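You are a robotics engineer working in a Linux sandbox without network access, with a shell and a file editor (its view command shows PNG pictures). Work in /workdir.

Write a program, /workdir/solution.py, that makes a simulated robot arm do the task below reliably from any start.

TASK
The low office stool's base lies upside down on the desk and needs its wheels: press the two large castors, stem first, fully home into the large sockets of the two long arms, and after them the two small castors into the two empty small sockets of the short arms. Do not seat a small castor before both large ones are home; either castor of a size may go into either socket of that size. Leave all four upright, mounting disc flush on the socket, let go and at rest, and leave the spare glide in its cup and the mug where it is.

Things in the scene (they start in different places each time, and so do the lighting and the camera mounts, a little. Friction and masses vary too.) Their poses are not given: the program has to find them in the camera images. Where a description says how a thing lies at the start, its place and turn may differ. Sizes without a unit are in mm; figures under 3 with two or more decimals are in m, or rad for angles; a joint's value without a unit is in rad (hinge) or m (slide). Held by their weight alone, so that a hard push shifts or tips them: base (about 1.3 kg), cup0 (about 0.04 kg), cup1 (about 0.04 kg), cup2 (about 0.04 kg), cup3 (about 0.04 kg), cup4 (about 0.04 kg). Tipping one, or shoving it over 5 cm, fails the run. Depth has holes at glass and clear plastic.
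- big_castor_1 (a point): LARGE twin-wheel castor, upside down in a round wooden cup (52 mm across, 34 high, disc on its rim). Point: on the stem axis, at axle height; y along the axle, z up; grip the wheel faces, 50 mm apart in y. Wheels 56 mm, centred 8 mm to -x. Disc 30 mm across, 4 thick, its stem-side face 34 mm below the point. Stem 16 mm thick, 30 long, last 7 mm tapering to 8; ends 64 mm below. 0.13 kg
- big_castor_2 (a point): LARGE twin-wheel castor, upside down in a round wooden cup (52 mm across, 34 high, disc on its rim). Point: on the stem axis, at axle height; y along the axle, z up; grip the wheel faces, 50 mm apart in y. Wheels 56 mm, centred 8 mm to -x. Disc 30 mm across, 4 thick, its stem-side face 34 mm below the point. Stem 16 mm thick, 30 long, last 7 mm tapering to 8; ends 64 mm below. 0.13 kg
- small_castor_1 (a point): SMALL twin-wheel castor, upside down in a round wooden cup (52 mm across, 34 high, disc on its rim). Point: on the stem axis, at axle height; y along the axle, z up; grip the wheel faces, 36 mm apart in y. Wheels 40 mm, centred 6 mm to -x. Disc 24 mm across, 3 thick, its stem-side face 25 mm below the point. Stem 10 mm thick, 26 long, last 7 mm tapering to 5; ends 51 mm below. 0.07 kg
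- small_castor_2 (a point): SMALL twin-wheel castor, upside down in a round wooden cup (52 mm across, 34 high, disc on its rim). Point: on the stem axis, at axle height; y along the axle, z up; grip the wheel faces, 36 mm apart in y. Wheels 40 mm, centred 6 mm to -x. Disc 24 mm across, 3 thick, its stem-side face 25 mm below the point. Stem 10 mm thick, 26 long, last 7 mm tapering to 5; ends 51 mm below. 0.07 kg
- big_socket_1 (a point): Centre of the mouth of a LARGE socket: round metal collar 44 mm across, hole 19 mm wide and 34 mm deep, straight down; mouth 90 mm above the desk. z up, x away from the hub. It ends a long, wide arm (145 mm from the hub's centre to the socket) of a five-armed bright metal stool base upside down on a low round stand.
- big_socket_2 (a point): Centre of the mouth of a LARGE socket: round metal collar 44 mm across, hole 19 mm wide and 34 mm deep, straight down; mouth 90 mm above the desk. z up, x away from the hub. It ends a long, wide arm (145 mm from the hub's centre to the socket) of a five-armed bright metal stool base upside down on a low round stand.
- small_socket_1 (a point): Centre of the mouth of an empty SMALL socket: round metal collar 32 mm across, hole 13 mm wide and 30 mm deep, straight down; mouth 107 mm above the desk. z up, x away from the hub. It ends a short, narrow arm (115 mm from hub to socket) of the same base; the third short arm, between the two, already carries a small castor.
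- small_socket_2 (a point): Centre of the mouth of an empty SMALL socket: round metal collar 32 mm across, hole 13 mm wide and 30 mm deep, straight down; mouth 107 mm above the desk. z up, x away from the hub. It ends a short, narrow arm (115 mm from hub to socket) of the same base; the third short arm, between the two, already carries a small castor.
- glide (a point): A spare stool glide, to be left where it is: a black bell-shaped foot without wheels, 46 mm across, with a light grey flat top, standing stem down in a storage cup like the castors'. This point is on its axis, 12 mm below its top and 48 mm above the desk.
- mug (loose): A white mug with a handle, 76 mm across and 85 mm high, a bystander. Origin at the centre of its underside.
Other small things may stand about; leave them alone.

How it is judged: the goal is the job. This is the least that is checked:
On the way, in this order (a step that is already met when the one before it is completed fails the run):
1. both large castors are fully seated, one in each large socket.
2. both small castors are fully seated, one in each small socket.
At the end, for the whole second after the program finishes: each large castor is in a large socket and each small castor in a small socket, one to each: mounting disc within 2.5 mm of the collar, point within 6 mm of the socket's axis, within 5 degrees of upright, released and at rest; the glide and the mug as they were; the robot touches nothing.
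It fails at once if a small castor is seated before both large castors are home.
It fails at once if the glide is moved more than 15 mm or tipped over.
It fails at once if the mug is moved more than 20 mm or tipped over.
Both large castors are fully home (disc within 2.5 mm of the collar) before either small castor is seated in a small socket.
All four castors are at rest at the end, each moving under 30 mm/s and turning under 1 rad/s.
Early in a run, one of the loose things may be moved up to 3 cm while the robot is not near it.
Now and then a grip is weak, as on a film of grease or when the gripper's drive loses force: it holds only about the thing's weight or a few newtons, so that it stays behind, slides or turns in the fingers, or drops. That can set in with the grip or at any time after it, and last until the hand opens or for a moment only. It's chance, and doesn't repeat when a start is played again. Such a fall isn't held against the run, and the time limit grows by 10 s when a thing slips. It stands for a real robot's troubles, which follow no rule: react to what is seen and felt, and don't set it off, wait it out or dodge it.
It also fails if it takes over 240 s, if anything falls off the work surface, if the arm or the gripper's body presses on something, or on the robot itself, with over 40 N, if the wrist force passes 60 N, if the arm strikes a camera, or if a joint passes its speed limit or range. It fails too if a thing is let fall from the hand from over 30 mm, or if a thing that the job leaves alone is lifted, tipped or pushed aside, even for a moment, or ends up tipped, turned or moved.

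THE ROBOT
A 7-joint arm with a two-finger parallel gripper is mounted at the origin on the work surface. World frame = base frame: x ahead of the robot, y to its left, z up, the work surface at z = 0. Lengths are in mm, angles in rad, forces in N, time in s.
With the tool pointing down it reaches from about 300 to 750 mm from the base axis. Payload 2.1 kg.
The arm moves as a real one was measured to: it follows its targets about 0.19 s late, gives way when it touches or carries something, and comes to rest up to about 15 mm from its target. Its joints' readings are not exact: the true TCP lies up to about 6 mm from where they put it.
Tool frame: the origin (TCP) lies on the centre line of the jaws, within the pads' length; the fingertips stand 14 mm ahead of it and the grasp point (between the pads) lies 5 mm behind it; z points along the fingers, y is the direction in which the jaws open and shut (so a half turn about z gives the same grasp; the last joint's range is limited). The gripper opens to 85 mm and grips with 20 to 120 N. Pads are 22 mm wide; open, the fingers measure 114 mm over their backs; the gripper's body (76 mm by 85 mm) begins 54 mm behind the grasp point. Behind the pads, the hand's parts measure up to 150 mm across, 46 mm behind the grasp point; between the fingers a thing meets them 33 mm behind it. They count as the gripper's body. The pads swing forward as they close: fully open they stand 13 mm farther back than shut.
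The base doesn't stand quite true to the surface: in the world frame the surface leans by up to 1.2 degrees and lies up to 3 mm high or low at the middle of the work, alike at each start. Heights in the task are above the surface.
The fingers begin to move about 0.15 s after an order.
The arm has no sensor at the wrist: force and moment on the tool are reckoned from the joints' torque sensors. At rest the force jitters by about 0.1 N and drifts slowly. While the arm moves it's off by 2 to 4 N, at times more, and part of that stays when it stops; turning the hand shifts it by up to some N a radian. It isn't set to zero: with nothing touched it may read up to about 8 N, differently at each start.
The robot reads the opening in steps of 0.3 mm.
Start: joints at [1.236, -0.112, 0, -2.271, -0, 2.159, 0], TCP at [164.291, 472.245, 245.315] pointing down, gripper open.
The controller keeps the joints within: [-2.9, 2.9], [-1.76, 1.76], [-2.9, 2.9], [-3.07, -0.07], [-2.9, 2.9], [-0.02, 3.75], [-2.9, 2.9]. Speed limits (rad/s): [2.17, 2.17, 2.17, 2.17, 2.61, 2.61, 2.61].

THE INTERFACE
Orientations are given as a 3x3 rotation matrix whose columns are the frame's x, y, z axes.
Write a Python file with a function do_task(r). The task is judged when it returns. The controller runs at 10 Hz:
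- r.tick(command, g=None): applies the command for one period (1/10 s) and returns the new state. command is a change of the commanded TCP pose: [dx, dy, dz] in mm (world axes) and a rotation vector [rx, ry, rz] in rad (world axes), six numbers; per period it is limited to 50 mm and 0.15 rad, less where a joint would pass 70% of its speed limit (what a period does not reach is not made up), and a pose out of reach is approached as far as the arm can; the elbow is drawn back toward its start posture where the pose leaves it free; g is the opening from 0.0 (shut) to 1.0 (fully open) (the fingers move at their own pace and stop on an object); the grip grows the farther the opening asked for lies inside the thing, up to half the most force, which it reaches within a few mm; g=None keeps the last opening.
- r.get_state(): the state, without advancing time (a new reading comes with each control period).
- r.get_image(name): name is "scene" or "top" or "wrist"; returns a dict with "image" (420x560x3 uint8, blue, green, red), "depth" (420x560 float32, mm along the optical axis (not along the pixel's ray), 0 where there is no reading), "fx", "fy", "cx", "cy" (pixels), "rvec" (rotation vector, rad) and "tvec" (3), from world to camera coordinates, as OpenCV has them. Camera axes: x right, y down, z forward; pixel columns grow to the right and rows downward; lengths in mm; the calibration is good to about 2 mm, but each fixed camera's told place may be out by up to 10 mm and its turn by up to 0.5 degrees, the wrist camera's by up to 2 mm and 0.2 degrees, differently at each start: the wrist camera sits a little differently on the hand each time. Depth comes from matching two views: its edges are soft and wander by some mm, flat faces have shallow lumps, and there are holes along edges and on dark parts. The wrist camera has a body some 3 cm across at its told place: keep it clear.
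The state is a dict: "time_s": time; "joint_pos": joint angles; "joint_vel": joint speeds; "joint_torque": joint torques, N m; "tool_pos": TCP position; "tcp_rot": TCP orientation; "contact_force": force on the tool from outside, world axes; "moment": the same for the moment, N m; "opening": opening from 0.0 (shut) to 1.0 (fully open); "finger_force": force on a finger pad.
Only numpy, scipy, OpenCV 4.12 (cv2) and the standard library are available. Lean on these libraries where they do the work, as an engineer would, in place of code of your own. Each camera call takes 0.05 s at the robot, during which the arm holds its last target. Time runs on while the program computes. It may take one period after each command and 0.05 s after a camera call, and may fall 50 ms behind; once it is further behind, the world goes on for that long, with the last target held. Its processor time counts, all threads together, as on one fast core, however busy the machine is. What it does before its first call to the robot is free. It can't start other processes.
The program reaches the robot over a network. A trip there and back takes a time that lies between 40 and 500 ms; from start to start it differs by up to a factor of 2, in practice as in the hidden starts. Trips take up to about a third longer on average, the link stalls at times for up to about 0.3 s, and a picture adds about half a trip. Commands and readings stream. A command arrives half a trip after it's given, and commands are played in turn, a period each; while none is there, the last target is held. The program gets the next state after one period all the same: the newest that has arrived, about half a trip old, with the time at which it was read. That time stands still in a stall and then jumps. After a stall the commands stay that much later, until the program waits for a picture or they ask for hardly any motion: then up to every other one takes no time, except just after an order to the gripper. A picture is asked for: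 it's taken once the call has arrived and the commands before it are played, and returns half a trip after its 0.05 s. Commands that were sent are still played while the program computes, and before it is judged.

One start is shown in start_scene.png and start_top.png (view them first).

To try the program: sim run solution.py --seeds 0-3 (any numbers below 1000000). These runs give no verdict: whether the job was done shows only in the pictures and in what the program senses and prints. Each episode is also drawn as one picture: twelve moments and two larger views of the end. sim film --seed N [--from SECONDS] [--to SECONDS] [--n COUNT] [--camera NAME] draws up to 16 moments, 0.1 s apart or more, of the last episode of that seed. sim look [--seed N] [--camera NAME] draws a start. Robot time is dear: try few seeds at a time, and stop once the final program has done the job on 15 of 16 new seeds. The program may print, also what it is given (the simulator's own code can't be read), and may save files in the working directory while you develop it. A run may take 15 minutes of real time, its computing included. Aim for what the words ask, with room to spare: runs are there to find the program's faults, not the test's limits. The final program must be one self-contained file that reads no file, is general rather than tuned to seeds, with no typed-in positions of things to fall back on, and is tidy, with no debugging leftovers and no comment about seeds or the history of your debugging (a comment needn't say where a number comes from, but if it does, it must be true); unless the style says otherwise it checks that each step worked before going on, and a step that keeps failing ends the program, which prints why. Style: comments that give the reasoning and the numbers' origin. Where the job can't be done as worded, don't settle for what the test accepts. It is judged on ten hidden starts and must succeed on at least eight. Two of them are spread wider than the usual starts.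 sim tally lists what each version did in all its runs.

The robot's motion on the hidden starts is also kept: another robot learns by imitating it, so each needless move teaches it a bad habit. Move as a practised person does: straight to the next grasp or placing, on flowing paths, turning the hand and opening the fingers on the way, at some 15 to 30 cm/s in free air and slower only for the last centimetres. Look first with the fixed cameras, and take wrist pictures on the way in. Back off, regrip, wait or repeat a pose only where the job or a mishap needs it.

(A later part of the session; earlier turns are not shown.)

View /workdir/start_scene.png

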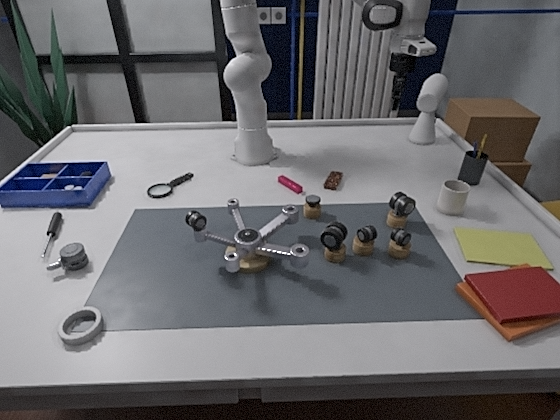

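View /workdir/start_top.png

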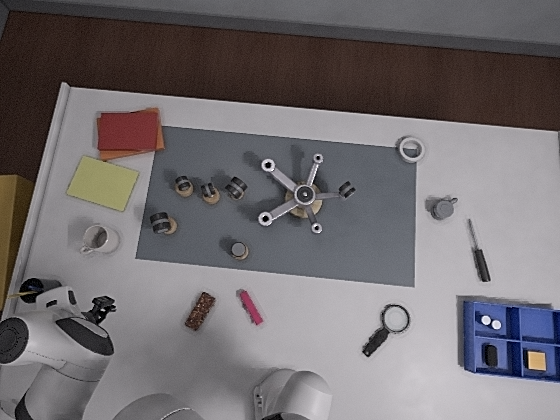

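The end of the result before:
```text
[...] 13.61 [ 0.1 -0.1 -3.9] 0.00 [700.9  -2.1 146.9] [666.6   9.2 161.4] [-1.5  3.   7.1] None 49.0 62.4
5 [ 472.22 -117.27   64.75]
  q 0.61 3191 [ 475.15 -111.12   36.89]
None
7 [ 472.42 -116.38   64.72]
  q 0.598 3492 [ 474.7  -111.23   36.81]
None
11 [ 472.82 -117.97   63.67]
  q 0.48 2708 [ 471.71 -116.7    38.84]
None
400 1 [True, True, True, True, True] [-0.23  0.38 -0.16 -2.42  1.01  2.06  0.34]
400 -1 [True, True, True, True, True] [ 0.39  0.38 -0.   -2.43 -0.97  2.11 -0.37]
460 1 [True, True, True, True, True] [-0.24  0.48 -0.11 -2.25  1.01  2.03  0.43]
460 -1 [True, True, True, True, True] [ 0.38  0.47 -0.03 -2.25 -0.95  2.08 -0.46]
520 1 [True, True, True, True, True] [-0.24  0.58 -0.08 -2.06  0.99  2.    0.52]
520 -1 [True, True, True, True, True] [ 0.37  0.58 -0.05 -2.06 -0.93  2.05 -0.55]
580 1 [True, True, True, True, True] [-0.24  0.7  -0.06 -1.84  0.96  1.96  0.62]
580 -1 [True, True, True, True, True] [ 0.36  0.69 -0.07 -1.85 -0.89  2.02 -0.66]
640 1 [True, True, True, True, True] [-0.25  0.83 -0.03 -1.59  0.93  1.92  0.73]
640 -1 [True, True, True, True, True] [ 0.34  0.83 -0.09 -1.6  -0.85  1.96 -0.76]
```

```bash
cd /workdir && wc -l solution.py && sed -n 1,520p solution.py
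```

```bash
cd /workdir && sed -n 520,1000p solution.py
```

```bash
cd /workdir && cat ed.py rec.py drop.py turn.py t8.py v6.py; ls data pics | head -100; sim tally
```

```text
1296 solution.py
"""Fit four castors into an upturned stool base, the large ones first.

The top camera gives the layout.  For each castor the hand then makes two
flowing moves, with one wrist picture on the way in to each end:

  fetch   the picture gives the wheels' pose and, from the cup, the side the
          stem is on; the jaws close on the wheel faces, over the axle;
  seat    one picture shows both the castor in the jaws and the socket, so the
          errors of the camera's mount and of the joints' readings cancel.
          Another, before the jaws open, shows that the disc is down.

A castor that slips is looked for and taken again: from its cup, or from the
desk with the hand tilted, so that tilting the other way stands it upright.

Units are mm, rad, s and N.  Sizes are the task's unless marked as measured.
"""
from dataclasses import dataclass, replace
from itertools import product

import cv2
import numpy as np
from scipy import ndimage
from scipy.optimize import least_squares
from scipy.spatial import cKDTree
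from scipy.spatial.transform import Rotation

X, Y, Z = np.eye(3)
LEVEL = X + Y            # multiplying by this drops a vector's height
PERIOD = 0.1
FULL_OPENING = 85.0
CUP_RADIUS, CUP_HEIGHT = 26.0, 34.0


@dataclass(frozen=True)
class Size:
    """A size of castor and its socket.  A castor's frame has its origin in the
    middle of the axle, x toward the stem's axis, y along the axle and z up."""
    name: str
    radius: float        # of the wheels
    width: float         # over the wheel faces
    groove: float        # half the gap between the wheels (measured in wrist depth)
    body: float          # radius of the body in that gap (measured likewise)
    trail: float         # axle to stem axis
    shoulder: float      # axle to the disc's stem-side face
    disc: float          # radius of the disc
    stem: float          # radius of the stem; its last 7 mm taper to half of that
    length: float        # of the stem
    collar: float        # outer radius of the socket
    hole: float          # radius of its hole
    mouth: float         # height of its mouth
    arm: float           # hub to socket

    @property
    def axle_in_cup(self):
        return CUP_HEIGHT + self.shoulder


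LARGE = Size("large", 28, 50, 6.4, 22.7, 8, 34, 15, 8, 30, 22, 9.5, 90, 145)
SMALL = Size("small", 20, 36, 5.7, 16.5, 6, 25, 12, 5, 26, 16, 6.5, 107, 115)
# The five arms are evenly spaced; bearings (degrees) count from the one already fitted.
SOCKET_BEARINGS = [(LARGE, 144), (LARGE, -144), (SMALL, 72), (SMALL, -72)]


class Failure(Exception):
    """The job cannot go on; the message says why."""


class Mishap(Exception):
    """A step went wrong, the hand is empty, and the castor can be tried again."""


@dataclass(eq=False)
class Castor:
    size: Size
    pos: np.ndarray
    rot: np.ndarray
    in_cup: bool = True

    @property
    def tip(self):
        return self.pos + self.rot @ [self.size.trail, 0, -self.size.shoulder - self.size.length]

    def moved(self, pos, rot):
        """The same castor after a rigid motion, e.g. from the hand's frame to the world's."""
        return replace(self, pos=pos + rot @ self.pos, rot=rot @ self.rot)

    def outline(self):
        """Points on the edges of the wheels, the disc and the stem."""
        s = self.size
        rims = [ring(s.radius, 24)[:, [0, 2, 1]] + side * s.width / 2 * Y for side in (-1, 0, 1)]
        stem = [ring(radius, 12) + [s.trail, 0, -s.shoulder - depth] for radius, depth in
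                ((s.disc, 0), (s.stem, s.length - 7), (s.stem / 2, s.length))]
        return self.pos + np.concatenate(rims + stem) @ self.rot.T


@dataclass(eq=False)
class Socket:
    size: Size
    pos: np.ndarray      # centre of the mouth
    up: np.ndarray


@dataclass
class Grasp:
    pos: np.ndarray
    rot: np.ndarray
    across: float        # the castor's width between the pads
    opening: float       # of the jaws on the way in and out


# ---------------------------------------------------------------- geometry

def norm(v):
    return float(np.linalg.norm(v))


def unit(v):
    return v / max(norm(v), 1e-9)


def angle(a, b):
    return float(np.arccos(np.clip(a @ b, -1, 1)))


def turn(rotvec):
    return Rotation.from_rotvec(rotvec).as_matrix()


def turn_between(a, b):
    """World rotation vector that takes orientation a to b."""
    return Rotation.from_matrix(b @ a.T).as_rotvec()


def align(a, b):
    """The least rotation that takes direction a to b."""
    return turn(angle(a, b) * unit(np.cross(a, b)))


def upright(yaw, up):
    y = unit(np.cross(up, [np.cos(yaw), np.sin(yaw), 0]))
    return np.column_stack([np.cross(y, up), y, up])


def bearing(v):
    return float(np.arctan2(v[1], v[0]))


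def apart(points, point):
    """Horizontal distance."""
    return np.hypot(points[..., 0] - point[0], points[..., 1] - point[1])


def ring(radius, count):
    a = np.linspace(0, 2 * np.pi, count, endpoint=False)
    return radius * np.column_stack([np.cos(a), np.sin(a), 0 * a])


def thin(points, count):
    """At most count of the points, the same ones at each call."""
    return points[np.random.default_rng(0).permutation(len(points))[:count]]


def cylinder_distance(radial, axial, radius, half_length):
    a, b = radial - radius, np.abs(axial) - half_length
    return np.minimum(np.maximum(a, b), 0) + np.hypot(np.maximum(a, 0), np.maximum(b, 0))


def wheel_distance(p, size):
    """Signed distance of points in the castor's frame from its wheels and body."""
    radial, across, half = np.hypot(p[..., 0], p[..., 2]), np.abs(p[..., 1]), size.width / 2
    wheels = cylinder_distance(radial, across - (half + size.groove) / 2,
                               size.radius, (half - size.groove) / 2)
    return np.minimum(wheels, cylinder_distance(radial, across, size.body, half))


def stem_distance(p, size):
    """The same for the stem and the disc (3 to 4 mm thick)."""
    radial, depth = np.hypot(p[..., 0] - size.trail, p[..., 1]), -p[..., 2] - size.shoulder
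    radius = np.interp(depth, [size.length - 7, size.length], [size.stem, size.stem / 2])
    return np.minimum(cylinder_distance(radial, depth - size.length / 2, radius, size.length / 2),
                      cylinder_distance(radial, depth + 1.75, size.disc, 1.75))


def castor_distance(p, size):
    return np.minimum(wheel_distance(p, size), stem_distance(p, size))


# -------------------------------------------------------------- perception

class View:
    """One picture as world points, with heights over the desk as it sees it."""

    def __init__(self, picture):
        image = picture["image"].astype(np.float32)
        self.grey = cv2.cvtColor(image, cv2.COLOR_BGR2GRAY)
        self.wooden = image[..., 2] - image[..., 0] > 0.25 * self.grey + 5
        self.rot = cv2.Rodrigues(np.asarray(picture["rvec"], float))[0].T
        self.pos = -self.rot @ np.ravel(picture["tvec"])
        self.focal = np.array([picture["fx"], picture["fy"]])
        self.centre = np.array([picture["cx"], picture["cy"]])
        depth = picture["depth"]
        v, u = np.indices(depth.shape, np.float32)
        local = np.dstack([(u - self.centre[0]) / self.focal[0] * depth,
                           (v - self.centre[1]) / self.focal[1] * depth, depth])
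        self.points = cv2.transform(local, np.c_[self.rot, self.pos])
        self.valid = depth > 0
        # Depth is smeared across edges: keep pixels whose neighbours agree to 4 %.
        block = np.ones((3, 3), np.uint8)
        spread = cv2.dilate(depth, block) - cv2.erode(np.where(self.valid, depth, 1e4), block)
        self.solid = self.valid & (spread < 0.04 * depth)
        self._fit_desk()
        self.height = np.where(self.valid, self.points @ self.up - self.level, np.nan)

    def _fit_desk(self):
        """The desk leans and each camera's pose is a little off, so every view
        gets its own plane, trimmed step by step down to the depth noise."""
        p = self.points[::5, ::5][self.solid[::5, ::5]]
        p = p[(np.abs(p[:, 2]) < 40) & (np.hypot(p[:, 0], p[:, 1]) < 850)]
        self.up, self.level = Z, 0.0
        if len(p) < 200:
            return
        a = np.c_[p[:, :2], np.ones(len(p))]
        plane = np.array([0, 0, np.median(p[:, 2])])
        for band in (12, 7, 4, 3):
            keep = np.abs(a @ plane - p[:, 2]) < band
            plane = np.linalg.lstsq(a[keep], p[keep, 2], rcond=None)[0]
        self.up = unit(np.array([-plane[0], -plane[1], 1]))
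        self.level = plane[2] * self.up[2]

    def at_height(self, point, height):
        """The point moved along the desk's normal to a height over the desk."""
        return point + self.up * (self.level + height - point @ self.up)

    def pixel_size(self, point):
        return float((point - self.pos) @ self.rot[:, 2] / self.focal[0])

    def project(self, points):
        local = (points - self.pos) @ self.rot
        return local[..., :2] / np.maximum(local[..., 2:], 1) * self.focal + self.centre

    def sample(self, layer, points):
        """A per-pixel layer read where the points appear; NaN outside the picture."""
        uv = self.project(points)
        return ndimage.map_coordinates(layer, [uv[..., 1], uv[..., 0]], order=1, cval=np.nan)

    def near(self, point, radius, low, high):
        """Mask of sound pixels in an upright cylinder around the point."""
        mask = self.solid & (self.height > low) & (self.height < high)
        mask[mask] = apart(self.points[mask], point) < radius
        return mask


def fit_castor(points, distance, start, axes=(), noise=1.0):
    """Robust fit of a castor's surface to points, free to shift and to turn about
    the given axes.  Returns it and the share of the points that lie on it."""
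    axes = np.reshape(axes, (-1, 3))

    def posed(v):        # turns are scaled by a 30 mm lever to be like the shifts
        return start.pos + v[:3], cv2.Rodrigues(v[3:] @ axes / 30)[0] @ start.rot

    def residual(v):
        pos, rot = posed(v)
        return distance((points - pos) @ rot, start.size)

    best = least_squares(residual, np.zeros(3 + len(axes)), loss="cauchy", f_scale=noise,
                         max_nfev=25, xtol=1e-3, ftol=1e-4)
    pos, rot = posed(best.x)
    return replace(start, pos=pos, rot=rot), float(np.mean(np.abs(best.fun) < 2 * noise))


def fit_wheels(points, starts, axes, noise=1.0):
    """The best fit of the wheels from several starts."""
    def misfit(c):
        return np.log1p((wheel_distance((points - c.pos) @ c.rot, c.size) / noise) ** 2).sum()

    rough = [fit_castor(thin(points, 150), wheel_distance, s, axes, noise)[0] for s in starts]
    return fit_castor(points, wheel_distance, min(rough, key=misfit), axes, noise)


def find_upright(view, size, guess, axle, reach, noise=1.0):
    """An upright castor near the guess with its axle at the given height, and the
    fit's quality.  Its wheels do not show which side the stem is on."""
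    top = axle + size.radius
    mask = view.near(guess, reach + 2 * size.radius, axle + 4, top + 12)
    points, heights = view.points[mask], view.height[mask]
    # The crown nearest the guess, found by mean shift, tells it from its neighbours.
    crown = points[np.abs(heights - top + 3) < 7]
    if len(crown) < 10:
        return None, 0.0
    centre = crown[np.argmin(apart(crown, guess))]
    for _ in range(4):
        centre = crown[apart(crown, centre) < size.radius + 5].mean(0)
    points = thin(points[apart(points, centre) < size.radius + 12], 500)
    starts = [Castor(size, view.at_height(centre, axle), upright(yaw, view.up))
              for yaw in np.arange(4) * np.pi / 4]
    castor, quality = fit_wheels(points, starts, view.up, noise)
    astray = apart(castor.pos, guess) > reach or norm(castor.pos - view.at_height(castor.pos, axle)) > 4 * noise
    return (None, 0.0) if astray else (castor, quality)


def find_in_cup(view, size, guess):
    """The castor standing in its cup near the guess, from a wrist picture, or None.

    The cup is centred on the stem.  Of its two possible places, the wrong one is
    contradicted by bare desk seen through it and by bits of cup seen outside it."""
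    castor, quality = find_upright(view, size, guess, size.axle_in_cup, 50)
    if quality < 0.85:
        return None
    desk = view.height < 4
    cup = view.points[view.near(castor.pos, CUP_RADIUS + size.trail + 4, 8, CUP_HEIGHT + 3)]

    def contradictions(rot):
        foot = view.at_height(castor.pos + size.trail * rot[:, 0], 0)
        rim = foot + ring(CUP_RADIUS - 2, 24)
        outline = view.project(np.r_[rim + 5 * view.up, rim + (CUP_HEIGHT - 2) * view.up])
        covered = np.zeros(desk.shape, np.uint8)
        cv2.fillConvexPoly(covered, cv2.convexHull(np.round(outline).astype(np.int32)), 1)
        return np.count_nonzero(desk & (covered > 0)) + np.count_nonzero(apart(cup, foot) > CUP_RADIUS + 2)

    return replace(castor, rot=min(castor.rot, castor.rot @ turn(np.pi * Z), key=contradictions))


def socket_offset(size, degrees):
    a = np.radians(degrees)
    return np.array([size.arm * np.cos(a), size.arm * np.sin(a), size.mouth])


def find_base(view):
    """Pose of the base (the hub's foot; x toward the fitted castor) in the top
    picture, or None.  A template of points on the collars, the arms and the fitted
    castor is tried at each turn; a point scores if the depth there has its height."""
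    template = [socket_offset(SMALL, 0) + (SMALL.shoulder + SMALL.radius - 4) * Z + ring(8, 8)]
    for size, degrees in SOCKET_BEARINGS:
        mouth = socket_offset(size, degrees)
        template.append(mouth + ring((size.collar + size.hole) / 2 - 2, 8) - 2 * Z)
        # Hub and arms show at about 75 mm in the top camera's depth.
        template.append(np.outer([0.2, 0.4, 0.6], mouth * LEVEL) + 75 * Z)
    template = np.concatenate(template)
    height = np.nan_to_num(view.height).astype(np.float32)

    def best_of(feet, yaws):
        rots = np.array([upright(yaw, view.up) for yaw in yaws])
        points = feet[:, None, None] + (rots @ template.T).transpose(0, 2, 1)
        miss = np.nan_to_num(view.sample(height, points)) - template[:, 2]
        score = np.exp(-0.5 * (miss / 10) ** 2).mean(-1)
        i, j = np.unravel_index(np.argmax(score), score.shape)
        return score[i, j], feet[i], yaws[j]

    def around(point, step, count):
        steps = step * np.arange(-count, count + 1)
        return np.array([view.at_height(point + [a, b, 0], 0) for a, b in product(steps, steps)])

    # The hub is one of the broadest patches at its height.
    breadth = ndimage.distance_transform_edt(ndimage.binary_closing((height > 55) & (height < 100)))
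    peaks = (breadth == ndimage.maximum_filter(breadth, 9)) & view.valid & (breadth > 4)
    if not peaks.any():
        return None
    hubs = view.points[peaks][np.argsort(-breadth[peaks])[:25]]
    score, foot, yaw = best_of(np.concatenate([around(hub, 6, 1) for hub in hubs]),
                               np.radians(np.arange(0, 360, 4)))
    for step in (3, 1):
        score, foot, yaw = best_of(around(foot, step, 3), yaw + step * np.linspace(-0.025, 0.025, 7))
    return (foot, upright(yaw, view.up)) if score > 0.6 else None


def base_outline():
    """Points over the base and its fitted castor, in the base's frame.  The hub's
    radius and the arms' widths and heights are estimates from wrist pictures."""
    parts = [ring(38, 32) + 80 * Z]
    for size, degrees in SOCKET_BEARINGS + [(SMALL, 0)]:
        mouth = socket_offset(size, degrees)
        sideways = 0.7 * size.collar * unit(np.cross(Z, mouth))
        spine = np.linspace(75 * Z, mouth - 10 * Z, 20)
        parts += [spine + sideways, spine - sideways, mouth + ring(size.collar, 16)]
    axle = socket_offset(SMALL, 0) + SMALL.shoulder * Z
    return np.concatenate(parts + [axle + ring(31, 24), axle + ring(21, 16) + SMALL.radius * Z])


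def off_base(view, foot, rot):
    """Mask of the pixels in the top picture that show something other than the base."""
    steady = cv2.medianBlur(np.nan_to_num(view.height).astype(np.float32), 5)
    mask = view.valid & (steady > 8) & (view.height < 170)       # the depth's noise is 2 mm
    p = (view.points[mask] - foot) @ rot
    free = np.hypot(p[:, 0], p[:, 1]) > 60
    for size, degrees in SOCKET_BEARINGS + [(SMALL, 0)]:
        spoke = socket_offset(size, degrees) * LEVEL
        along = np.clip(p @ spoke / (spoke @ spoke), 0, 1)
        free &= apart(p - np.outer(along, spoke), (0, 0)) > (size.collar + 10 if degrees else 40)
    mask[mask] = free
    return mask


def find_castors(view, mask):
    """The castors standing in cups, from the top camera: dark blobs of a castor's
    height, area and shape.  The glide is 19 mm lower and the mug is white."""
    mask = mask & (view.height > 52) & (view.height < 115)
    desk_grey = np.median(view.grey[np.abs(view.height) < 5])
    labels, _ = ndimage.label(ndimage.binary_closing(mask) & ~(view.height <= 52))
    found = []
    for label in np.flatnonzero(np.bincount(labels.ravel())[1:] > 40) + 1:
        blob = (labels == label) & mask
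        top = np.percentile(view.height[blob], 92) + 2       # smoothing takes 2 mm off the crown
        size = min(LARGE, SMALL, key=lambda s: abs(s.axle_in_cup + s.radius - top))
        crown = blob & (view.height > top - 14)
        centre, error = view.points[crown].mean(0), abs(size.axle_in_cup + size.radius - top)
        if error > 8 or norm(centre[:2]) > 820 or np.median(view.grey[crown]) > 0.62 * desk_grey:
            continue
        castor, quality = find_upright(view, size, centre, size.axle_in_cup, 20, noise=2.5)
        area = blob.sum() * view.pixel_size(centre) ** 2 / (0.8 * 2 * size.radius * size.width)
        if castor:
            beyond_reach = max(norm(centre[:2]) - 730, 0)
            found.append((quality - 0.3 * abs(np.log(area)) - error / 60 - beyond_reach / 200, castor))
    found.sort(key=lambda f: -f[0])
    return [c for size in (LARGE, SMALL) for c in [c for _, c in found if c.size is size][:2]]


def find_socket(view, size, guess):
    """Centre of a socket's mouth near the guess, from a wrist picture, or None.

    The picture is redrawn as seen from straight above at the mouth's height.
    The flat collar is found in depth, then the dark hole in it in grey, since
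    depth edges wander by a millimetre or two and grey ones do not."""
    reach = 55           # the base may have been moved 30 mm and the top camera be out by 20

    def sheet(centre, half, step):
        a, b = np.meshgrid(*[np.arange(-half, half + step / 2, step)] * 2)
        return centre + np.dstack([a, b, 0 * a]) @ upright(0, view.up).T, np.hypot(a, b)

    def match(layer, radii, inner, outer):
        """At each place: the layer's mean over a ring less that over the disc inside."""
        disc, band = radii < inner, (radii > outer[0]) & (radii < outer[1])
        return cv2.filter2D(layer.astype(np.float32), -1, band / band.sum() - disc / disc.sum())

    grid, radii = sheet(view.at_height(guess, size.mouth), reach + size.collar, 1.0)
    flat = np.abs(view.sample(view.height, grid) - size.mouth + 1) < 3.5
    score = match(flat, sheet(guess, size.collar, 1.0)[1], size.hole - 1, (size.hole + 2, size.collar))
    score[radii > reach] = 0
    if score.max() < 0.45:
        return None
    rough = grid.reshape(-1, 3)[np.argmax(score)]
    collar = view.height[view.near(rough, size.collar, size.mouth - 5, size.mouth + 4)]
    if len(collar) < 50:
        return None

    # The dark part begins under the mouth's chamfer, which looks about 2 mm deep.
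    grid, radii = sheet(view.at_height(rough, np.median(collar) - 2), size.collar, 0.25)
    grey = view.sample(view.grey, grid)
    metal = np.nanmedian(grey[(radii > size.hole + 3) & (radii < size.collar - 1)])
    grey = np.nan_to_num(grey, nan=metal)
    # Clipping takes out glints on the chamfer and shading inside the hole.
    grey = np.clip(grey, np.percentile(grey[radii < size.hole], 60), metal)
    score = match(grey, sheet(guess, size.hole + 3, 0.25)[1], size.hole, (size.hole, size.hole + 3))
    score[radii > 4] = 0
    # Seen from well aside the hole's wall is lit and shows no dark spot; depth then has to do.
    centre = grid.reshape(-1, 3)[np.argmax(score)] if score.max() > 0.1 * metal else rough
    return view.at_height(centre, np.median(collar))


def low_lumps(view, size):
    """Places of darkish things, not of wood, that are as high as this castor when it lies."""
    low, high = size.width - 8, 2 * size.radius + 14
    band = ndimage.binary_closing((view.height > low) & (view.height < high) & ~view.wooden)
    pixel = view.pixel_size(view.at_height(view.pos, low))
    # Eroding by 5 mm removes the flanks and smeared edges of taller things.
    labels, count = ndimage.label(ndimage.distance_transform_edt(band) > max(5 / pixel, 1.9))
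    labels[~view.valid] = 0
    desk_grey = np.median(view.grey[np.abs(view.height) < 5])
    lumps = []
    for label in np.flatnonzero(np.bincount(labels.ravel())[1:] * pixel ** 2 > 60) + 1:
        blob = labels == label
        top = np.percentile(view.height[blob], 90)
        if top < high - 5 and np.percentile(view.grey[blob], 15) < 0.85 * desk_grey:
            lumps.append(view.points[blob & (view.height > top - 6)].mean(0))
    return lumps


def find_stem(view, wheels, points):
    """Full pose of a castor whose wheels are known, or None if its stem is not among
    the points.  The stem is sought all round the axle, trailing to either side."""
    size = wheels.size
    points = points[np.linalg.norm(points - wheels.pos, axis=1) < size.shoulder + size.length + 8]
    gap = wheel_distance((points - wheels.pos) @ wheels.rot, size)
    on_wheels, rest = thin(points[np.abs(gap) < 2], 400), points[gap > 3]
    least = 0.3 * 2 * size.stem * size.length / (norm(wheels.pos - view.pos) / view.focal[0]) ** 2
    if np.count_nonzero(gap > size.shoulder - size.radius + 3) < least:
        return None

    def nearness(c, among, noise):
        return np.exp(-0.5 * (stem_distance((among - c.pos) @ c.rot, size) / noise) ** 2)

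    fits, sample = [], thin(rest, 500)
    for flip in (0, np.pi):
        start = max((replace(wheels, rot=wheels.rot @ turn(flip * Z) @ turn(a * Y))
                     for a in np.radians(np.arange(0, 360, 4))), key=lambda c: nearness(c, sample, 1.5).sum())
        on_stem = sample[nearness(start, sample, 1.5) > 0.1]
        fits.append(fit_castor(np.r_[on_wheels, on_stem], castor_distance, start, np.eye(3))[0])
    castor = max(fits, key=lambda c: nearness(c, rest, 0.7).sum())
    beyond_disc = rest[(castor.pos - rest) @ castor.rot[:, 2] > size.shoulder + 2]
    return castor if nearness(castor, beyond_disc, 1.5).sum() > least else None


def find_lying(view, size, lump):
    """A fallen castor at a lump in a wrist picture, or None."""
    top = lump @ view.up - view.level
    points = view.points[view.near(lump, size.radius + 9, top - 1.2 * size.radius, top + 12) & ~view.wooden]
    if len(points) < 200:
        return None
    on_treads = [upright(yaw, view.up) for yaw in np.arange(4) * np.pi / 4]
    on_face = upright(0, view.up) @ turn(np.pi / 2 * X)
    starts = [Castor(size, lump - (size.radius - 3) * view.up, rot, False) for rot in on_treads + [on_face]]
    wheels, quality = fit_wheels(thin(points, 500), starts, np.eye(3))
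    if quality < 0.7:
        return None
    return find_stem(view, wheels, view.points[view.near(lump, 100, 3, top + 40) & ~view.wooden])


# ------------------------------------------------------------ arm and hand

# The links as (a, d, sine of the twist) in modified DH form.  They are a Franka
# Panda's, and with this tool length they reproduce the robot's own TCP readings.
```

```text
# Panda's, and with this tool length they reproduce the robot's own TCP readings.
LINKS = [(0, 333, 0), (0, 0, -1), (0, 316, 1), (82.5, 0, 1), (-82.5, 384, -1), (0, 0, 1), (88, 0, 1)]
TOOL_LENGTH = 266.4
JOINT_LIMITS = np.array([[-2.9, -1.76, -2.9, -3.07, -2.9, -0.02, -2.9],
                         [2.9, 1.76, 2.9, -0.07, 2.9, 3.75, 2.9]])


def kinematics(joints):
    """TCP position, orientation and Jacobian (in m and rad)."""
    pos, rot, origins, axes = np.zeros(3), np.eye(3), [], []
    for (a, d, twist), joint in zip(LINKS, joints):
        c, s, flat = np.cos(joint), np.sin(joint), 1 - abs(twist)
        pos = pos + a * rot[:, 0]
        rot = rot @ np.array([[c, -s, 0], [flat * s, flat * c, -twist], [twist * s, twist * c, flat]])
        pos = pos + d * rot[:, 2]
        origins.append(pos)
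        axes.append(rot[:, 2])
    pos = pos + TOOL_LENGTH * rot[:, 2]
    return pos, rot, np.vstack([np.cross(axes, pos - np.array(origins)).T / 1000, np.transpose(axes)])


def reach(joints, pos, rot):
    """The joints after a straight move to a pose, or None if it comes near a joint's
    limit or the edge of the reach.  As the controller does, this takes the least
    joint motion and draws the elbow (joint 3) back toward zero."""
    start_pos, start_rot, _ = kinematics(joints)
    swing = turn_between(start_rot, rot)
    for share in np.r_[np.linspace(0, 1, 13)[1:], 1, 1]:
        p, r, jacobian = kinematics(joints)
        pull = -0.2 * joints[2] * np.eye(7)[2]
        error = np.r_[(start_pos + share * (pos - start_pos) - p) / 1000,
                      turn_between(r, turn(share * swing) @ start_rot)] - jacobian @ pull
        joints = joints + pull + jacobian.T @ np.linalg.solve(jacobian @ jacobian.T + 1e-4 * np.eye(6), error)
        if np.any(joints < JOINT_LIMITS[0]) or np.any(joints > JOINT_LIMITS[1]):
            return None
    room = np.min([joints - JOINT_LIMITS[0], JOINT_LIMITS[1] - joints])
    stretched = joints[3] > -0.65        # the elbow is straight at about -0.47
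    return joints if room > 0.2 and not stretched and norm(kinematics(joints)[0] - pos) < 3 else None


def hand_boxes(opening):
    """Centres and half sizes of boxes round the +y half of the hand, in the tool's
    frame.  The sizes across the jaws are the task's; the others are rounded up."""
    jaw = opening / 2
    boxes = np.array([[0, jaw + 7.3, -6, 12, 7.3, 18],           # finger
                      [0, jaw + 13, -32, 18, 13, 10],            # its links
                      [0, 0, -58, 20, 63 + opening / 7, 20],     # knuckles
                      [0, 0, -110, 38, 43, 51],                  # body
                      [-71, 0, -135, 22, 33, 25],                # camera
                      [0, 0, -250, 65, 65, 95]])                 # wrist
    return boxes[:, :3], boxes[:, 3:]


def hand_corners(rot, opening):
    """Corners of those boxes relative to the TCP, in world axes; the fingers' come first."""
    centres, halves = hand_boxes(opening)
    corners = centres[:, None] + halves[:, None] * np.array(list(product((-1, 1), repeat=3)))
    return np.concatenate([corners, corners * [1, -1, 1]], axis=1) @ rot.T


def clearance(points, pos, rot, opening):
    """Least gap between the hand and the points as it comes straight down to a pose."""
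    points = points[apart(points, pos) < 300]
    p = np.concatenate([points - pos - rise * Z for rise in (0, 20, 40)]) @ rot
    p[:, 1] = np.abs(p[:, 1])
    centres, halves = hand_boxes(opening)
    outside = np.abs(p[:, None] - centres) - halves
    gaps = np.linalg.norm(np.maximum(outside, 0), axis=-1) + np.minimum(outside.max(-1), 0)
    return float(gaps.min(initial=50))


FAST = 280.0             # in free air
ACCELERATION = 550.0
TURN_RATE = 1.15         # under the controller's 1.5 rad/s and joint 7's 1.8
# Friction in the joints bends a vertical move.  In recorded moves the hand sank 4 to 6 mm
# nearer the robot than its target, and rose up to 3 mm farther out.
SINKING_OFFSET, RISING_OFFSET = -5.5, 1.5


def line(a, b):
    return np.linspace(a, b, max(2, int(norm(b - a)) + 1))


def curve(a, leave, arrive, b):
    """Cubic Bezier from a to b; leave and arrive are its handles at either end."""
    t = np.linspace(0, 1, 120)[:, None]
    return ((1 - t) ** 3 * a + 3 * (1 - t) ** 2 * t * (a + leave)
            + 3 * (1 - t) * t ** 2 * (b + arrive) + t ** 3 * b)


def smooth(u):
    u = np.clip(u, 0, 1)
    return u * u * (3 - 2 * u)


class Arm:
    """Streams a planned pose, less the arm's estimated offset from its targets.

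    That offset is the reading less the target sent one lag earlier; comparing
    with the old target keeps the loop stable despite the network's delay.  It is
    kept in axes that turn with the arm (outward, sideways, up)."""

    def __init__(self, robot):
        self.robot = robot
        self.state = robot.get_state()
        self.pos, self.rot = self.state["tool_pos"].copy(), self.state["tcp_rot"].copy()
        self.velocity = np.zeros(3)
        self.command = self.pos, self.rot
        self.offset, self.twist = SINKING_OFFSET * X, np.zeros(3)
        self.point = np.zeros(3)     # the point of the tool frame that is kept on course
        self.free = True             # no estimating while something holds the hand off course
        self.rising, self.sunk = 1.0, 0.0
        self.lag = 0.55              # the arm's 0.19 s and a network trip; refined in fast moves
        self.clock = self.state["time_s"]
        self.sent = [(self.clock - 10, self.pos, self.rot, 0.0)]

    @property
    def opening(self):
        return self.state["opening"] * FULL_OPENING

    @property
    def force(self):
        return self.state["contact_force"]

    @property
    def hand(self):
        return self.state["tool_pos"], self.state["tcp_rot"]

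    def _target_at(self, time):
        i = np.clip(np.searchsorted([s[0] for s in self.sent], time), 1, len(self.sent) - 1)
        (_, p0, r0, sunk), (t1, p1, r1, _) = self.sent[i - 1], self.sent[i]
        u = np.clip(1 - (t1 - time) / PERIOD, 0, 1)
        return p0 + u * (p1 - p0), turn(u * turn_between(r0, r1)) @ r0, sunk

    def _estimate(self):
        time = self.state["time_s"] - self.lag
        (p0, r0, _), (p, r, sunk), (p1, r1, _) = (self._target_at(time + dt) for dt in (-0.15, 0, 0.15))
        velocity, spin = (p1 - p0) / 0.3, norm(turn_between(r0, r1)) / 0.3
        (pos, rot), axes, speed = self.hand, upright(bearing(p), Z), norm(velocity)
        error = pos + rot @ self.point - p - turn(self.twist) @ r @ self.point - axes @ self.offset
        if speed > 120:
            self.lag = np.clip(self.lag - 0.15 * (error @ velocity) / speed ** 2, 0.2, 1.0)
        # Along a moving axis an error of timing looks like an offset, so it counts less.
        weight = np.ones(3) / (1 + (norm(velocity[:2]) / 20) ** 2 + (spin / 0.15) ** 2)
        weight[2] /= 1 + (velocity[2] / 8) ** 2
        # Outward and upward offsets repeat only once the joints slide as in a descent,
        # unless they are so large that the controller must have cut a command short.
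        if sunk < 12 and not (speed < 10 and norm(error) > 15):
            weight *= Y
        self.offset = self.offset + 0.3 * weight * (error @ axes)
        # A degree or two of turn is friction, and chasing it only makes the wrist hunt.
        twist = turn_between(r, rot) - self.twist
        if spin < 0.05 and speed < 70 and norm(twist) > 0.045:
            self.twist = self.twist + 0.2 * twist

    def step(self, pos=None, rot=None, opening=None):
        """One control period toward a pose (by default the same again); opening in mm."""
        move = np.zeros(3) if pos is None else pos - self.pos
        self.pos, self.rot, self.velocity = self.pos + move, self.rot if rot is None else rot, move / PERIOD
        self.rising = np.clip(self.rising + move[2] / 15, 0, 1)
        self.sunk = 0.0 if norm(move[:2]) > 4 or move[2] > 0.1 else self.sunk - move[2]
        axes = upright(bearing(self.pos), Z)
        pos, rot = self.pos - axes @ self.offset, turn(-self.twist) @ self.rot
        lead = self.rising * (SINKING_OFFSET - RISING_OFFSET) * axes[:, 0]
        (last_pos, last_rot), self.command = self.command, (pos + lead, rot)
        before = self.state["time_s"]
        self.state = self.robot.tick(np.r_[pos + lead - last_pos, turn_between(last_rot, rot)],
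                                     None if opening is None else opening / FULL_OPENING)
        self.clock = max(self.clock + PERIOD, self.state["time_s"] - 0.02)
        self.sent = self.sent[-25:] + [(self.clock, pos, rot, self.sunk)]
        if self.free and self.state["time_s"] > before:
            self._estimate()

    def wait(self, done, seconds):
        """Hold the pose until done() or the time is up; says which."""
        for _ in range(round(seconds / PERIOD)):
            if done():
                return True
            self.step()
        return done()

    def look(self, camera="wrist"):
        view = View(self.robot.get_image(camera))
        self.state, self.velocity = self.robot.get_state(), np.zeros(3)
        self.clock = max(self.clock, self.state["time_s"])
        return view

    def follow(self, legs, rot=None, turning=0, opening=None, stop=None, end_speed=10.0):
        """Run through legs of (points, top speed) as one move, turning to rot and
        setting the fingers in the leg numbered turning.  False if stop() ended it."""
        points = np.concatenate([self.pos[None]] + [p for p, _ in legs])
        limit = np.concatenate([[max(norm(self.velocity), 25.0)]] + [np.full(len(p), v) for p, v in legs])
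        limit[-1] = end_speed
        first, last = np.cumsum([0] + [len(p) for p, _ in legs])[turning:turning + 2]
        gaps = np.linalg.norm(np.diff(points, axis=0), axis=1) + 1e-6
        distance = np.r_[0, np.cumsum(gaps)]
        # Slow down in bends, judged over 8 mm either way, and ramp between the limits.
        behind, ahead = (np.column_stack([np.interp(distance + d, distance, a) for a in points.T]) for d in (-8, 8))
        bend = np.linalg.norm(ahead + behind - 2 * points, axis=1) / 8 ** 2
        inner = (distance > 8) & (distance < distance[-1] - 8)
        limit[inner] = np.minimum(limit, np.sqrt(1.5 * ACCELERATION / (bend + 1e-6)))[inner]
        speed = np.sqrt((limit ** 2 + 2 * ACCELERATION * np.abs(distance[:, None] - distance)).min(1))
        spans = 2 * gaps / (speed[1:] + speed[:-1])
        # A smooth turn peaks at 1.5 times its mean rate.  Tilting moves the whole arm,
        # so it counts double.  The leg is stretched to allow for that.
        start_rot = self.rot
        swing = np.zeros(3) if rot is None else turn_between(start_rot, rot)
        spans[first:last] *= max(1, 1.5 * norm(swing * [2, 2, 1]) / TURN_RATE / spans[first:last].sum())
        times = np.r_[0, np.cumsum(spans)]
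        for t in np.linspace(0, times[-1], max(1, round(times[-1] / PERIOD)) + 1)[1:]:
            share = smooth((t - times[first]) / (times[last] - times[first]))
            self.step(np.array([np.interp(t, times, a) for a in points.T]),
                      turn(share * swing) @ start_rot, opening if t >= times[first] else None)
            if stop and stop():
                while norm(self.velocity) > 120:
                    self.step(self.pos + 0.6 * PERIOD * self.velocity)
                return False
        return True


class Floor:
    """The lowest safe height of the TCP over each place, for moves in free air."""
    CELL, CORNER, SHAPE = 5.0, np.array([-200.0, -900.0]), (240, 360)

    def __init__(self, points, hang, tilted=False):
        """hang is how far the fingers or their load reach below the TCP."""
        top = np.zeros(self.SHAPE, np.float32)
        np.maximum.at(top, self._cells(points), points[:, 2])
        # (radius, reach below the TCP) of the stem, the wheels and fingers, and the knuckles.
        # The radii allow 30 mm for the top camera's error and for things that are moved.
        # A tilted hand has its camera and body well out to one side.
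        layers = [(90, hang), (190, 5)] if tilted else [(45, hang), (80, min(hang, 30)), (105, -40)]
        self.height = np.zeros_like(top)
        for radius, depth in layers:
            disc = cv2.getStructuringElement(cv2.MORPH_ELLIPSE, (2 * int(radius / self.CELL) + 1,) * 2)
            self.height = np.maximum(self.height, cv2.dilate(top, disc) + depth + 15)

    def _cells(self, points):
        cells = np.clip((points[..., :2] - self.CORNER) // self.CELL, 0, np.subtract(self.SHAPE, 1))
        return tuple(np.moveaxis(cells.astype(int), -1, 0))

    def raised(self, point):
        return point + max(self.height[self._cells(point)] - point[2], 0) * Z

    def arc(self, start, end):
        """The shortest of a family of smooth paths that leave upward and stay clear."""
        def cost(path):
            # The start is beside things by intent, so the first 30 mm are eased in.
            low = np.max((self.height[self._cells(path)] - path[:, 2]) * smooth(apart(path, start) / 30))
            return np.linalg.norm(np.diff(path, axis=0), axis=1).sum() + 20 * max(low, 0)

        back, least = 0.15 * (start - end) * LEVEL, min(40, norm(end - start) / 3)
        return min((curve(start, (least + rise) * Z, (least / 2 + fall) * Z + back, end)
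                    for rise in range(0, 260, 20) for fall in (0, 25, 50, 80, 120)), key=cost)


# ----------------------------------------------------------------- the job

FIRM = 30.0              # pad force of a sound grip: half the 60 N that it gives
SQUEEZE = 10.0           # the jaws are set this far inside the castor, for the full force
STEEPEST = np.radians(48)    # hand's tilt at a socket that keeps the camera over the collars
ATTEMPTS = 6


def is_tilted(rot):
    return angle(rot[:, 2], -Z) > 0.3


class Job:
    def __init__(self, robot):
        self.arm = arm = Arm(robot)
        self.survey = arm.look("top")
        self.base = find_base(self.survey)
        if not self.base:
            raise Failure("the stool's base is not in the top picture")
        others = off_base(self.survey, *self.base)
        self.waiting = find_castors(self.survey, others)
        if len(self.waiting) < 4:
            raise Failure("only %d of the four castors are in the top picture" % len(self.waiting))
        self.bystanders = self.survey.points[others & self.survey.solid]
        for castor in self.waiting:
            p = self.bystanders
            self.bystanders = p[(apart(p, castor.pos) > castor.size.radius + 22) | (p[:, 2] < castor.pos[2] - 22)]
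        self.sockets = [Socket(size, None, self.survey.up) for size, _ in SOCKET_BEARINGS]
        self.place_base(*self.base)
        self.seated = []
        self.shift = None        # from the top camera's world to the wrist camera's
        # With the arm at rest, a wrist picture tells where the camera sits on the hand.
        view, (pos, rot) = arm.look(), arm.hand
        self.mount = (view.pos - pos) @ rot, rot.T @ view.rot

    def run(self):
        empty = list(self.sockets)
        for size in (LARGE, LARGE, SMALL, SMALL):
            # Clearing the castor nearest the base first, into the socket farthest from it,
            # keeps seated castors out of the way of what follows.
            castor = min((c for c in self.waiting if c.size is size), key=lambda c: apart(c.pos, self.base[0]))
            socket = max((s for s in empty if s.size is size), key=lambda s: apart(s.pos, castor.pos))
            self.waiting.remove(castor)
            empty.remove(socket)
            self.fit(castor, socket)
            print("%5.1f s: a %s castor is home" % (self.arm.clock, size.name))
        self.arm.follow([(line(self.arm.pos, self.arm.pos + 70 * Z), 200)])

    def fit(self, castor, socket):
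        self.cup = castor.pos
        for _ in range(ATTEMPTS):
            try:
                if not castor.in_cup or not self.look_at_cup(castor):
                    if self.search(castor, socket):
                        return
                self.pick(castor)
                self.seat(castor, socket)
                return
            except Mishap as why:
                print("%5.1f s: %s" % (self.arm.clock, why))
                self.arm.free, self.arm.point = True, np.zeros(3)
        raise Failure("a %s castor is not seated after %d attempts" % (castor.size.name, ATTEMPTS))

    # ---- what is where

    def place_base(self, foot, rot):
        self.base = foot, rot
        for socket, (size, degrees) in zip(self.sockets, SOCKET_BEARINGS):
            socket.pos = foot + rot @ socket_offset(size, degrees)

    def clutter(self):
        """Points on everything but the castor being worked on."""
        foot, rot = self.base
        return np.concatenate([self.bystanders, foot + base_outline() @ rot.T]
                              + [c.outline() for c in self.waiting + self.seated])

    def hand_in(self, view):
        """The hand's pose when a wrist picture was taken."""
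        rot = view.rot @ self.mount[1].T
        return view.pos - rot @ self.mount[0], rot

    def travel(self, target, rot, hang=14, lift=35, opening=None, stop=None):
        """Straight up by lift, then in one arc to the target or as far above it as is safe."""
        arm, clutter = self.arm, self.clutter()
        floor = Floor(clutter, hang, is_tilted(arm.rot) or is_tilted(rot))
        # The hand may not turn until its links, 22 mm behind the TCP, are over its neighbours.
        beside = clutter[apart(clutter, arm.pos) < 85, 2].max(initial=0)
        clear = arm.pos + max(lift, beside - 15 - arm.pos[2]) * Z
        if is_tilted(arm.rot):
            clear = floor.raised(clear)
        speed = FAST / 1.5 if is_tilted(arm.rot) or is_tilted(rot) else FAST
        return arm.follow([(line(arm.pos, clear), 140), (floor.arc(clear, floor.raised(target)), speed)],
                          rot, turning=1, opening=opening, stop=stop, end_speed=30)

    def hover(self, target, rot, opening):
        """Take the empty hand to a place and take a wrist picture there."""
        self.travel(target, rot, lift=35 if self.arm.pos[2] < 170 else 0, opening=opening)
        self.view = self.arm.look()

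    # ---- fetching

    def plan_grasp(self, castor, clutter, desk=None):
        """The grasp that needs the least turning and leaves room round the hand.

        The wheel faces are preferred, as the pads square the castor to them.  The
        treads serve if the hand must stand crosswise or the castor lies on a face.
        A fallen castor (desk is then the view that shows it) is best taken with the
        hand leaning toward its stem; failing that it is taken to be laid down better."""
        size, arm, options = castor.size, self.arm, []
        up = desk.up if desk else castor.rot[:, 2]
        pitches = np.radians([0, 15, -15, 30, -30] + ([40, -40, 50, -50] if desk else []))
        for axis, sign, pitch, margin in product((1, 0), (1, -1), pitches, (16, 11)):
            y = sign * castor.rot[:, axis]
            if abs(y @ up) > 0.5:
                continue
            z = turn(pitch * y) @ unit(y * (y @ up) - up)
            rot = np.column_stack([np.cross(y, z), y, z])
            # The pads span the axle and the palm, 38 mm behind the TCP, clears the wheels by 7.
            along = abs(z @ castor.rot[:, 1])
            pos = castor.pos - z * max(3, size.radius * np.sqrt(1 - along ** 2) + size.width / 2 * along - 31)
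            across = size.width if axis == 1 else 2 * size.radius
            cost = norm(turn_between(arm.rot, rot)) + 2 * (axis == 0) + 0.8 * (margin < 16)
            if desk:
                heights = (pos + hand_corners(rot, across + margin)) @ up - desk.level
                pos = pos + max(5 - heights[0].min(), 0) * up
                if heights[0].min() < -3 or heights[1:].min() < 8:
                    continue
                slant = angle(z, -castor.rot[:, 2])
                hidden = rot[:, 0] @ castor.rot[:, 2] < 0        # stem turned away from the camera
                cost = 0.3 * cost + (10 + abs(pitch) if slant > STEEPEST else 3 * max(slant, 0.5) + 2 * hidden)
            else:
                cost += 6 * abs(pitch)
            options.append((cost, Grasp(pos, rot, across, across + margin)))
        tight = []
        for _, grasp in sorted(options, key=lambda o: o[0]):
            gap = clearance(clutter, grasp.pos, grasp.rot, grasp.opening)
            if gap > -6 and reach(arm.state["joint_pos"], grasp.pos, grasp.rot) is not None:
                if gap > 3:
                    return grasp
                tight.append((gap, grasp))
        if not tight:
            raise Failure("the hand has no room to take a %s castor" % size.name)
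        return max(tight, key=lambda t: t[0])[1]

    def look_at_cup(self, castor):
        """Go over the castor's cup and plan the grasp; False if it does not stand there."""
        size = castor.size
        grasp = self.plan_grasp(castor, self.clutter())
        rot = align(grasp.rot[:, 2], -castor.rot[:, 2]) @ grasp.rot
        for rise in (55, 110):       # from higher up if the fingers hid it
            self.hover(castor.pos + (size.radius + rise) * Z, rot, grasp.opening)
            seen = find_in_cup(self.view, size, castor.pos)
            if seen:
                break
        else:
            castor.in_cup = False
            return False
        if self.shift is None:
            self.shift = seen.pos - castor.pos
            self.bystanders = self.bystanders + self.shift
            self.place_base(self.base[0] + self.shift, self.base[1])
            for other in self.waiting:
                other.pos = other.pos + self.shift
        self.plan_from_cup(castor, seen)
        return True

    def plan_from_cup(self, castor, seen):
        castor.pos, castor.rot, castor.in_cup, self.cup = seen.pos, seen.rot, True, seen.pos
        self.grasp = self.plan_grasp(castor, self.clutter())

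    def pick(self, castor):
        """Come down on the planned grasp and take hold."""
        arm, grasp, size = self.arm, self.grasp, castor.size
        # The hand is in line and turned before the fingertips pass the top of the wheels.
        above = grasp.pos + np.clip(arm.pos[2] - grasp.pos[2] - 35, size.radius + 20, None) * Z
        near, fall = grasp.pos + 15 * Z, max(arm.pos[2] - above[2], 15) / 3
        rest = arm.force.copy()
        if not arm.follow([(curve(arm.pos, -fall * Z + 0.2 * (above - arm.pos) * LEVEL, fall * Z, above), 150),
                           (line(above, near), 110), (line(near, grasp.pos), 70)], grasp.rot,
                          opening=grasp.opening, stop=lambda: arm.force[2] - rest[2] > 12):
            raise Mishap("the fingers met something on the way down")
        if arm.hand[1][:, 2] @ grasp.rot[:, 2] < 0.995 or not castor.in_cup:
            arm.wait(lambda: norm(arm.hand[0] - grasp.pos) < 3, 1.5)
        else:
            arm.step()       # the fingers start 0.15 s late, which covers most of the arm's lag
        arm.free = False
        arm.step(opening=grasp.across - SQUEEZE)
        self.update_layout()
        self.grip(castor)

    def grip(self, castor):
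        """Close the jaws, afresh if they hold weakly; self.held is then the castor in the hand's frame."""
        arm, grasp = self.arm, self.grasp
        for _ in range(3):
            arm.free = False
            arm.step(opening=grasp.across - SQUEEZE)
            arm.wait(lambda: arm.opening < grasp.across + 2 or arm.state["finger_force"] > FIRM, 1.5)
            firm = arm.wait(lambda: arm.state["finger_force"] > FIRM, 0.3)
            on_castor = abs(arm.opening - grasp.across) < 3.5
            if firm and on_castor:
                break
            self.release()
            if not on_castor:
                raise Mishap("the jaws did not close on the castor")
            print("%5.1f s: the grip is weak" % arm.clock)
        else:
            raise Mishap("no firm grip on the castor")
        pos, rot = arm.hand
        held = castor.moved(-pos @ rot, rot.T)
        # The pads centre the castor, and set its axle along or across the jaws.
        axle = held.rot[:, 1]
        square = np.sign(axle[1]) * Y if grasp.across == castor.size.width else unit(axle * (X + Z))
        self.held = replace(held, pos=held.pos * (X + Z), rot=align(axle, square) @ held.rot)
        arm.free = True

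    def update_layout(self):
        """While the jaws close, refresh what is known of the things still to be visited."""
        if not self.seated:      # the base may have been moved since the first picture
            base = find_base(self.arm.look("top"))
            if base and apart(base[0], self.base[0]) < 60:
                self.place_base(base[0] + self.shift, base[1])
        for other in self.waiting:
            self.arm.step()
            seen, quality = find_upright(self.view, other.size, other.pos, other.size.axle_in_cup, 40)
            if quality > 0.95:
```

```text
s=open('solution.py').read()
def rep(a,b):
    global s
    assert s.count(a)==1,(s.count(a),a); s=s.replace(a,b)
def between(a,b,new):
    global s
    i=s.index(a);j=s.index(b,i);s=s[:i]+new+s[j:]
def save(): open('solution.py','w').write(s)

import pickle as _pk, traceback as _tb, sys as _sys
np.set_printoptions(precision=1, suppress=True, linewidth=200)
_J=[]; _T=[]
def _wrap(cls,name,f):
    o=getattr(cls,name)
    def g(self,*a,**k):
        r=o(self,*a,**k); f(self,r,*a,**k); return r
    setattr(cls,name,g)
def _p(j,*a): print('   %.1f'%j.arm.clock,*a)
_wrap(Job,'__init__',lambda s,r,*a:_J.append(s))
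_wrap(Job,'see_held',lambda s,r,*a,**k:_p(s,'held',s.held.pos,'tip',s.held.tip,'moved',r and round(r,1)))
_wrap(Job,'pick',lambda s,r,*a:_p(s,'grip',s.held.pos,s.grasp.across,s.grasp.opening,'tilt %.0f'%np.degrees(angle(s.grasp.rot[:,2],-Z)),'slant %.0f'%np.degrees(angle(s.held.rot[:,2],-Z))))
_pb=Job.place_base
def _pb2(s,foot,rot):
    d=foot-s.base[0]
    if norm(d)>4: _p(s,'base moved',d)
    _pb(s,foot,rot)
Job.place_base=_pb2
_ins=Job.insert
def _ins2(s,castor,socket,rot):
    st=s.arm.step; tr=[]
    def step(*a,**k):
        st(*a,**k); o=s.held.moved(*s.arm.hand).tip-socket.pos; h=o@socket.up
        tr.append(np.r_[(o-h*socket.up)@upright(bearing(socket.pos),Z)[:,:2],h,s.arm.force[2],norm(s.arm.velocity)<1 and s.arm.free])
    s.arm.step=step
    try: r=_ins(s,castor,socket,rot)
    finally: del s.arm.step
    tr=np.array(tr); at=lambda h:tr[np.argmax(tr[:,2]<h),:2]
    _p(s,'insert',r,'at30',at(30),'at15',at(15),'at0',at(0),'end',tr[-1,:3],'waits',int(tr[:,4].sum()),'lag %.2f'%s.arm.lag,'off',s.arm.offset)
    return r
Job.insert=_ins2
_do = do_task
class _Rec:
    def __init__(s, r): s.r=r; s.log=[]; s.ims=[]
    def get_state(s): return s.r.get_state()
    def tick(s, c, g=None):
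        st=s.r.tick(c,g); s.log.append(dict(st,cmd=np.array(c),g=g)); return st
    def get_image(s, n):
        im=s.r.get_image(n); s.ims.append((n,im,len(s.log),s.r.get_state())); return im
def do_task(r):
    q=_Rec(r)
    try: _do(q)
    except Exception: _tb.print_exc(file=_sys.stdout)
    finally:
        tag='%d'%(abs(q.ims[0][1]['tvec'].ravel()[0])*1000)
        print('tag',tag); _pk.dump((q.log,q.ims),open('/workdir/data/run_%s.pkl'%tag,'wb'))

_carry=Job.carry; _dropped=set(); _g=np.random.default_rng()
def _carry2(s,castor,target,rot):
    if id(castor) in _dropped: return _carry(s,castor,target,rot)
    _dropped.add(id(castor)); st=s.arm.step; start=s.arm.pos; far=_g.uniform(.03,.85)*norm((target-start)[:2]); n=[0]
    def step(pos=None,rot=None,opening=None):
        if n[0] or apart(s.arm.pos,start)>far:
            n[0]+=1
            if n[0]==1: opening=s.grasp.across+6; _p(s,'DROP at',s.arm.pos)
            if n[0]==3: opening=s.grasp.across-10
        st(pos,rot,opening)
    s.arm.step=step
    try: return _carry(s,castor,target,rot)
    finally: del s.arm.step
Job.carry=_carry2
_fl=find_lying
def find_lying(view,size,lump):
    c=_fl(view,size,lump); print('      lump',lump,c and (c.pos,'stem',-10*c.rot[:,2],'axle',10*c.rot[:,1])); return c

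_seat=Job.seat; _done=set(); _g=np.random.default_rng()
def _seat2(s,castor,socket):
    if id(castor) not in _done:
        _done.add(id(castor)); a=_g.choice([-1,1])*_g.uniform(8,22); _p(s,'TURN',round(a))
        s.held=replace(s.held,rot=turn(np.radians(a)*Y)@s.held.rot,pos=s.held.pos+[0,0,-6*(len(_done)%2)])
    return _seat(s,castor,socket)
Job.seat=_seat2
from solution import *
import pickle
np.set_printoptions(precision=2,suppress=True,linewidth=200)
s=open('solution.py').read().replace("    beyond_disc =","    print('  hand',[round(nearness(c,rest,.7).sum()) for c in fits],round(least))\n    beyond_disc =").replace("    if quality < 0.7:","    print('  q',quality,len(points),wheels.pos)\n    if quality < 0.7:");exec(s)
log,ims=pickle.load(open('data/run_41927.pkl','rb'))
for k in (5,7,11):
    v=View(ims[k][1])
    for p in low_lumps(v,LARGE): print(k,p);c=find_lying(v,LARGE,p);print(c and c.rot[:,2])
q0=np.array([1.236,-0.112,0,-2.271,0,2.159,0])
for r in (400,460,520,580,640):
  for side in (1,-1):
    sp=np.array([r,0,28.]);j=reach(q0,sp+170*Z,np.diag([1.,-1,-1]));o=[]
    for dy in (-.6,-.3,0,.3,.6):
        k=reach(j,sp,upright(side*(np.pi/2+dy),Z)@turn(np.pi*Y)@turn(-np.radians(50)*Y));o.append(k)
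    print(r,side,[k is not None for k in o],o[2])
from u import *
import sys
np.set_printoptions(precision=1,suppress=True,linewidth=200)
log,ims=pickle.load(open('data/run_%s.pkl'%sys.argv[1],'rb'))
T=[np.vstack([im['image'],hcol(cloud(im)[...,2],-10,250)]) for n,im,k,s in ims if n=='wrist']
sel=[int(a) for a in sys.argv[2].split(',')]
cv2.imwrite('pics/a.png',np.hstack([T[i] for i in sel]))
if len(sys.argv)>3:
  a,b=map(float,sys.argv[3:5]);c=log[0]['tool_pos'].copy()
  for l in log:
    c=c+l['cmd'][:3]
    if a<l['time_s']<b: print('%.2f'%l['time_s'],l['cmd'][:3],'%.2f'%np.linalg.norm(l['cmd'][3:]),c,l['tool_pos'],l['contact_force'],l['g'] and round(l['g']*85),'%.1f %.1f'%(l['opening']*85,l['finger_force']))
data:
ex1.pkl
idrun.pkl
run_104848.pkl
run_105244.pkl
run_118345.pkl
run_120817.pkl
run_32935.pkl
run_41927.pkl
run_47775.pkl
run_76388.pkl
run_76800.pkl
run_78351.pkl
run_90635.pkl
s0.pkl
s1.pkl
s2.pkl
s3.pkl
s4.pkl
s5.pkl
s6.pkl
s7.pkl
top

pics:
a.png
b.png
film_10_0.png
film_16_0.png
film_16_1.png
film_16_2.png
film_16_3.png
film_16_4.png
film_16_5.png
film_17_2.png
film_53_121.png
film_53_122.png
film_53_3.png
film_53_5.png
film_55_0.png
film_55_4.png
film_58_0.png
film_58_4.png
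film_58_6.png
film_61_4.png
film_61_6.png
film_61_7.png
film_62_8.png
film_9_0.png
part_0_1.png
version 1, cap.py: 8 runs, on seeds 0-7; peak wrist force 0 N, highest fall 0 mm, largest shift of a thing to be left alone 0 mm
version 2, ex1.py: 1 runs, on seeds 0; peak wrist force 1 N, highest fall 0 mm, largest shift of a thing to be left alone 0 mm
version 3, dev.py: 1 runs, on seeds 0; peak wrist force 6 N, highest fall 0 mm, largest shift of a thing to be left alone 10 mm
version 4, dev.py: 6 runs, on seeds 0-5; peak wrist force 12 N, highest fall 51 mm, largest shift of a thing to be left alone 4 mm
version 5, idrun.py: 1 runs, on seeds 2; peak wrist force 2 N, highest fall 0 mm, largest shift of a thing to be left alone 0 mm
version 6, cap2.py: 32 runs, on seeds 100-131; peak wrist force 0 N, highest fall 0 mm, largest shift of a thing to be left alone 0 mm
version 7, dev.py: 4 runs, on seeds 3,5,121-122; peak wrist force 8 N, highest fall 0 mm, largest shift of a thing to be left alone 7 mm
version 8, devd.py: 2 runs, on seeds 0,4; peak wrist force 12 N, highest fall 110 mm, largest shift of a thing to be left alone 46 mm
version 9, devd.py: 3 runs, on seeds 0,4,6; peak wrist force 9 N, highest fall 133 mm, largest shift of a thing to be left alone 16 mm
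version 10, devd.py: 3 runs, on seeds 4,6-7; peak wrist force 8 N, highest fall 112 mm, largest shift of a thing to be left alone 9 mm
version 11, devt.py: 1 runs, on seeds 8; peak wrist force 9 N, highest fall 0 mm, largest shift of a thing to be left alone 3 mm
The program as it stands hasn't run.
```

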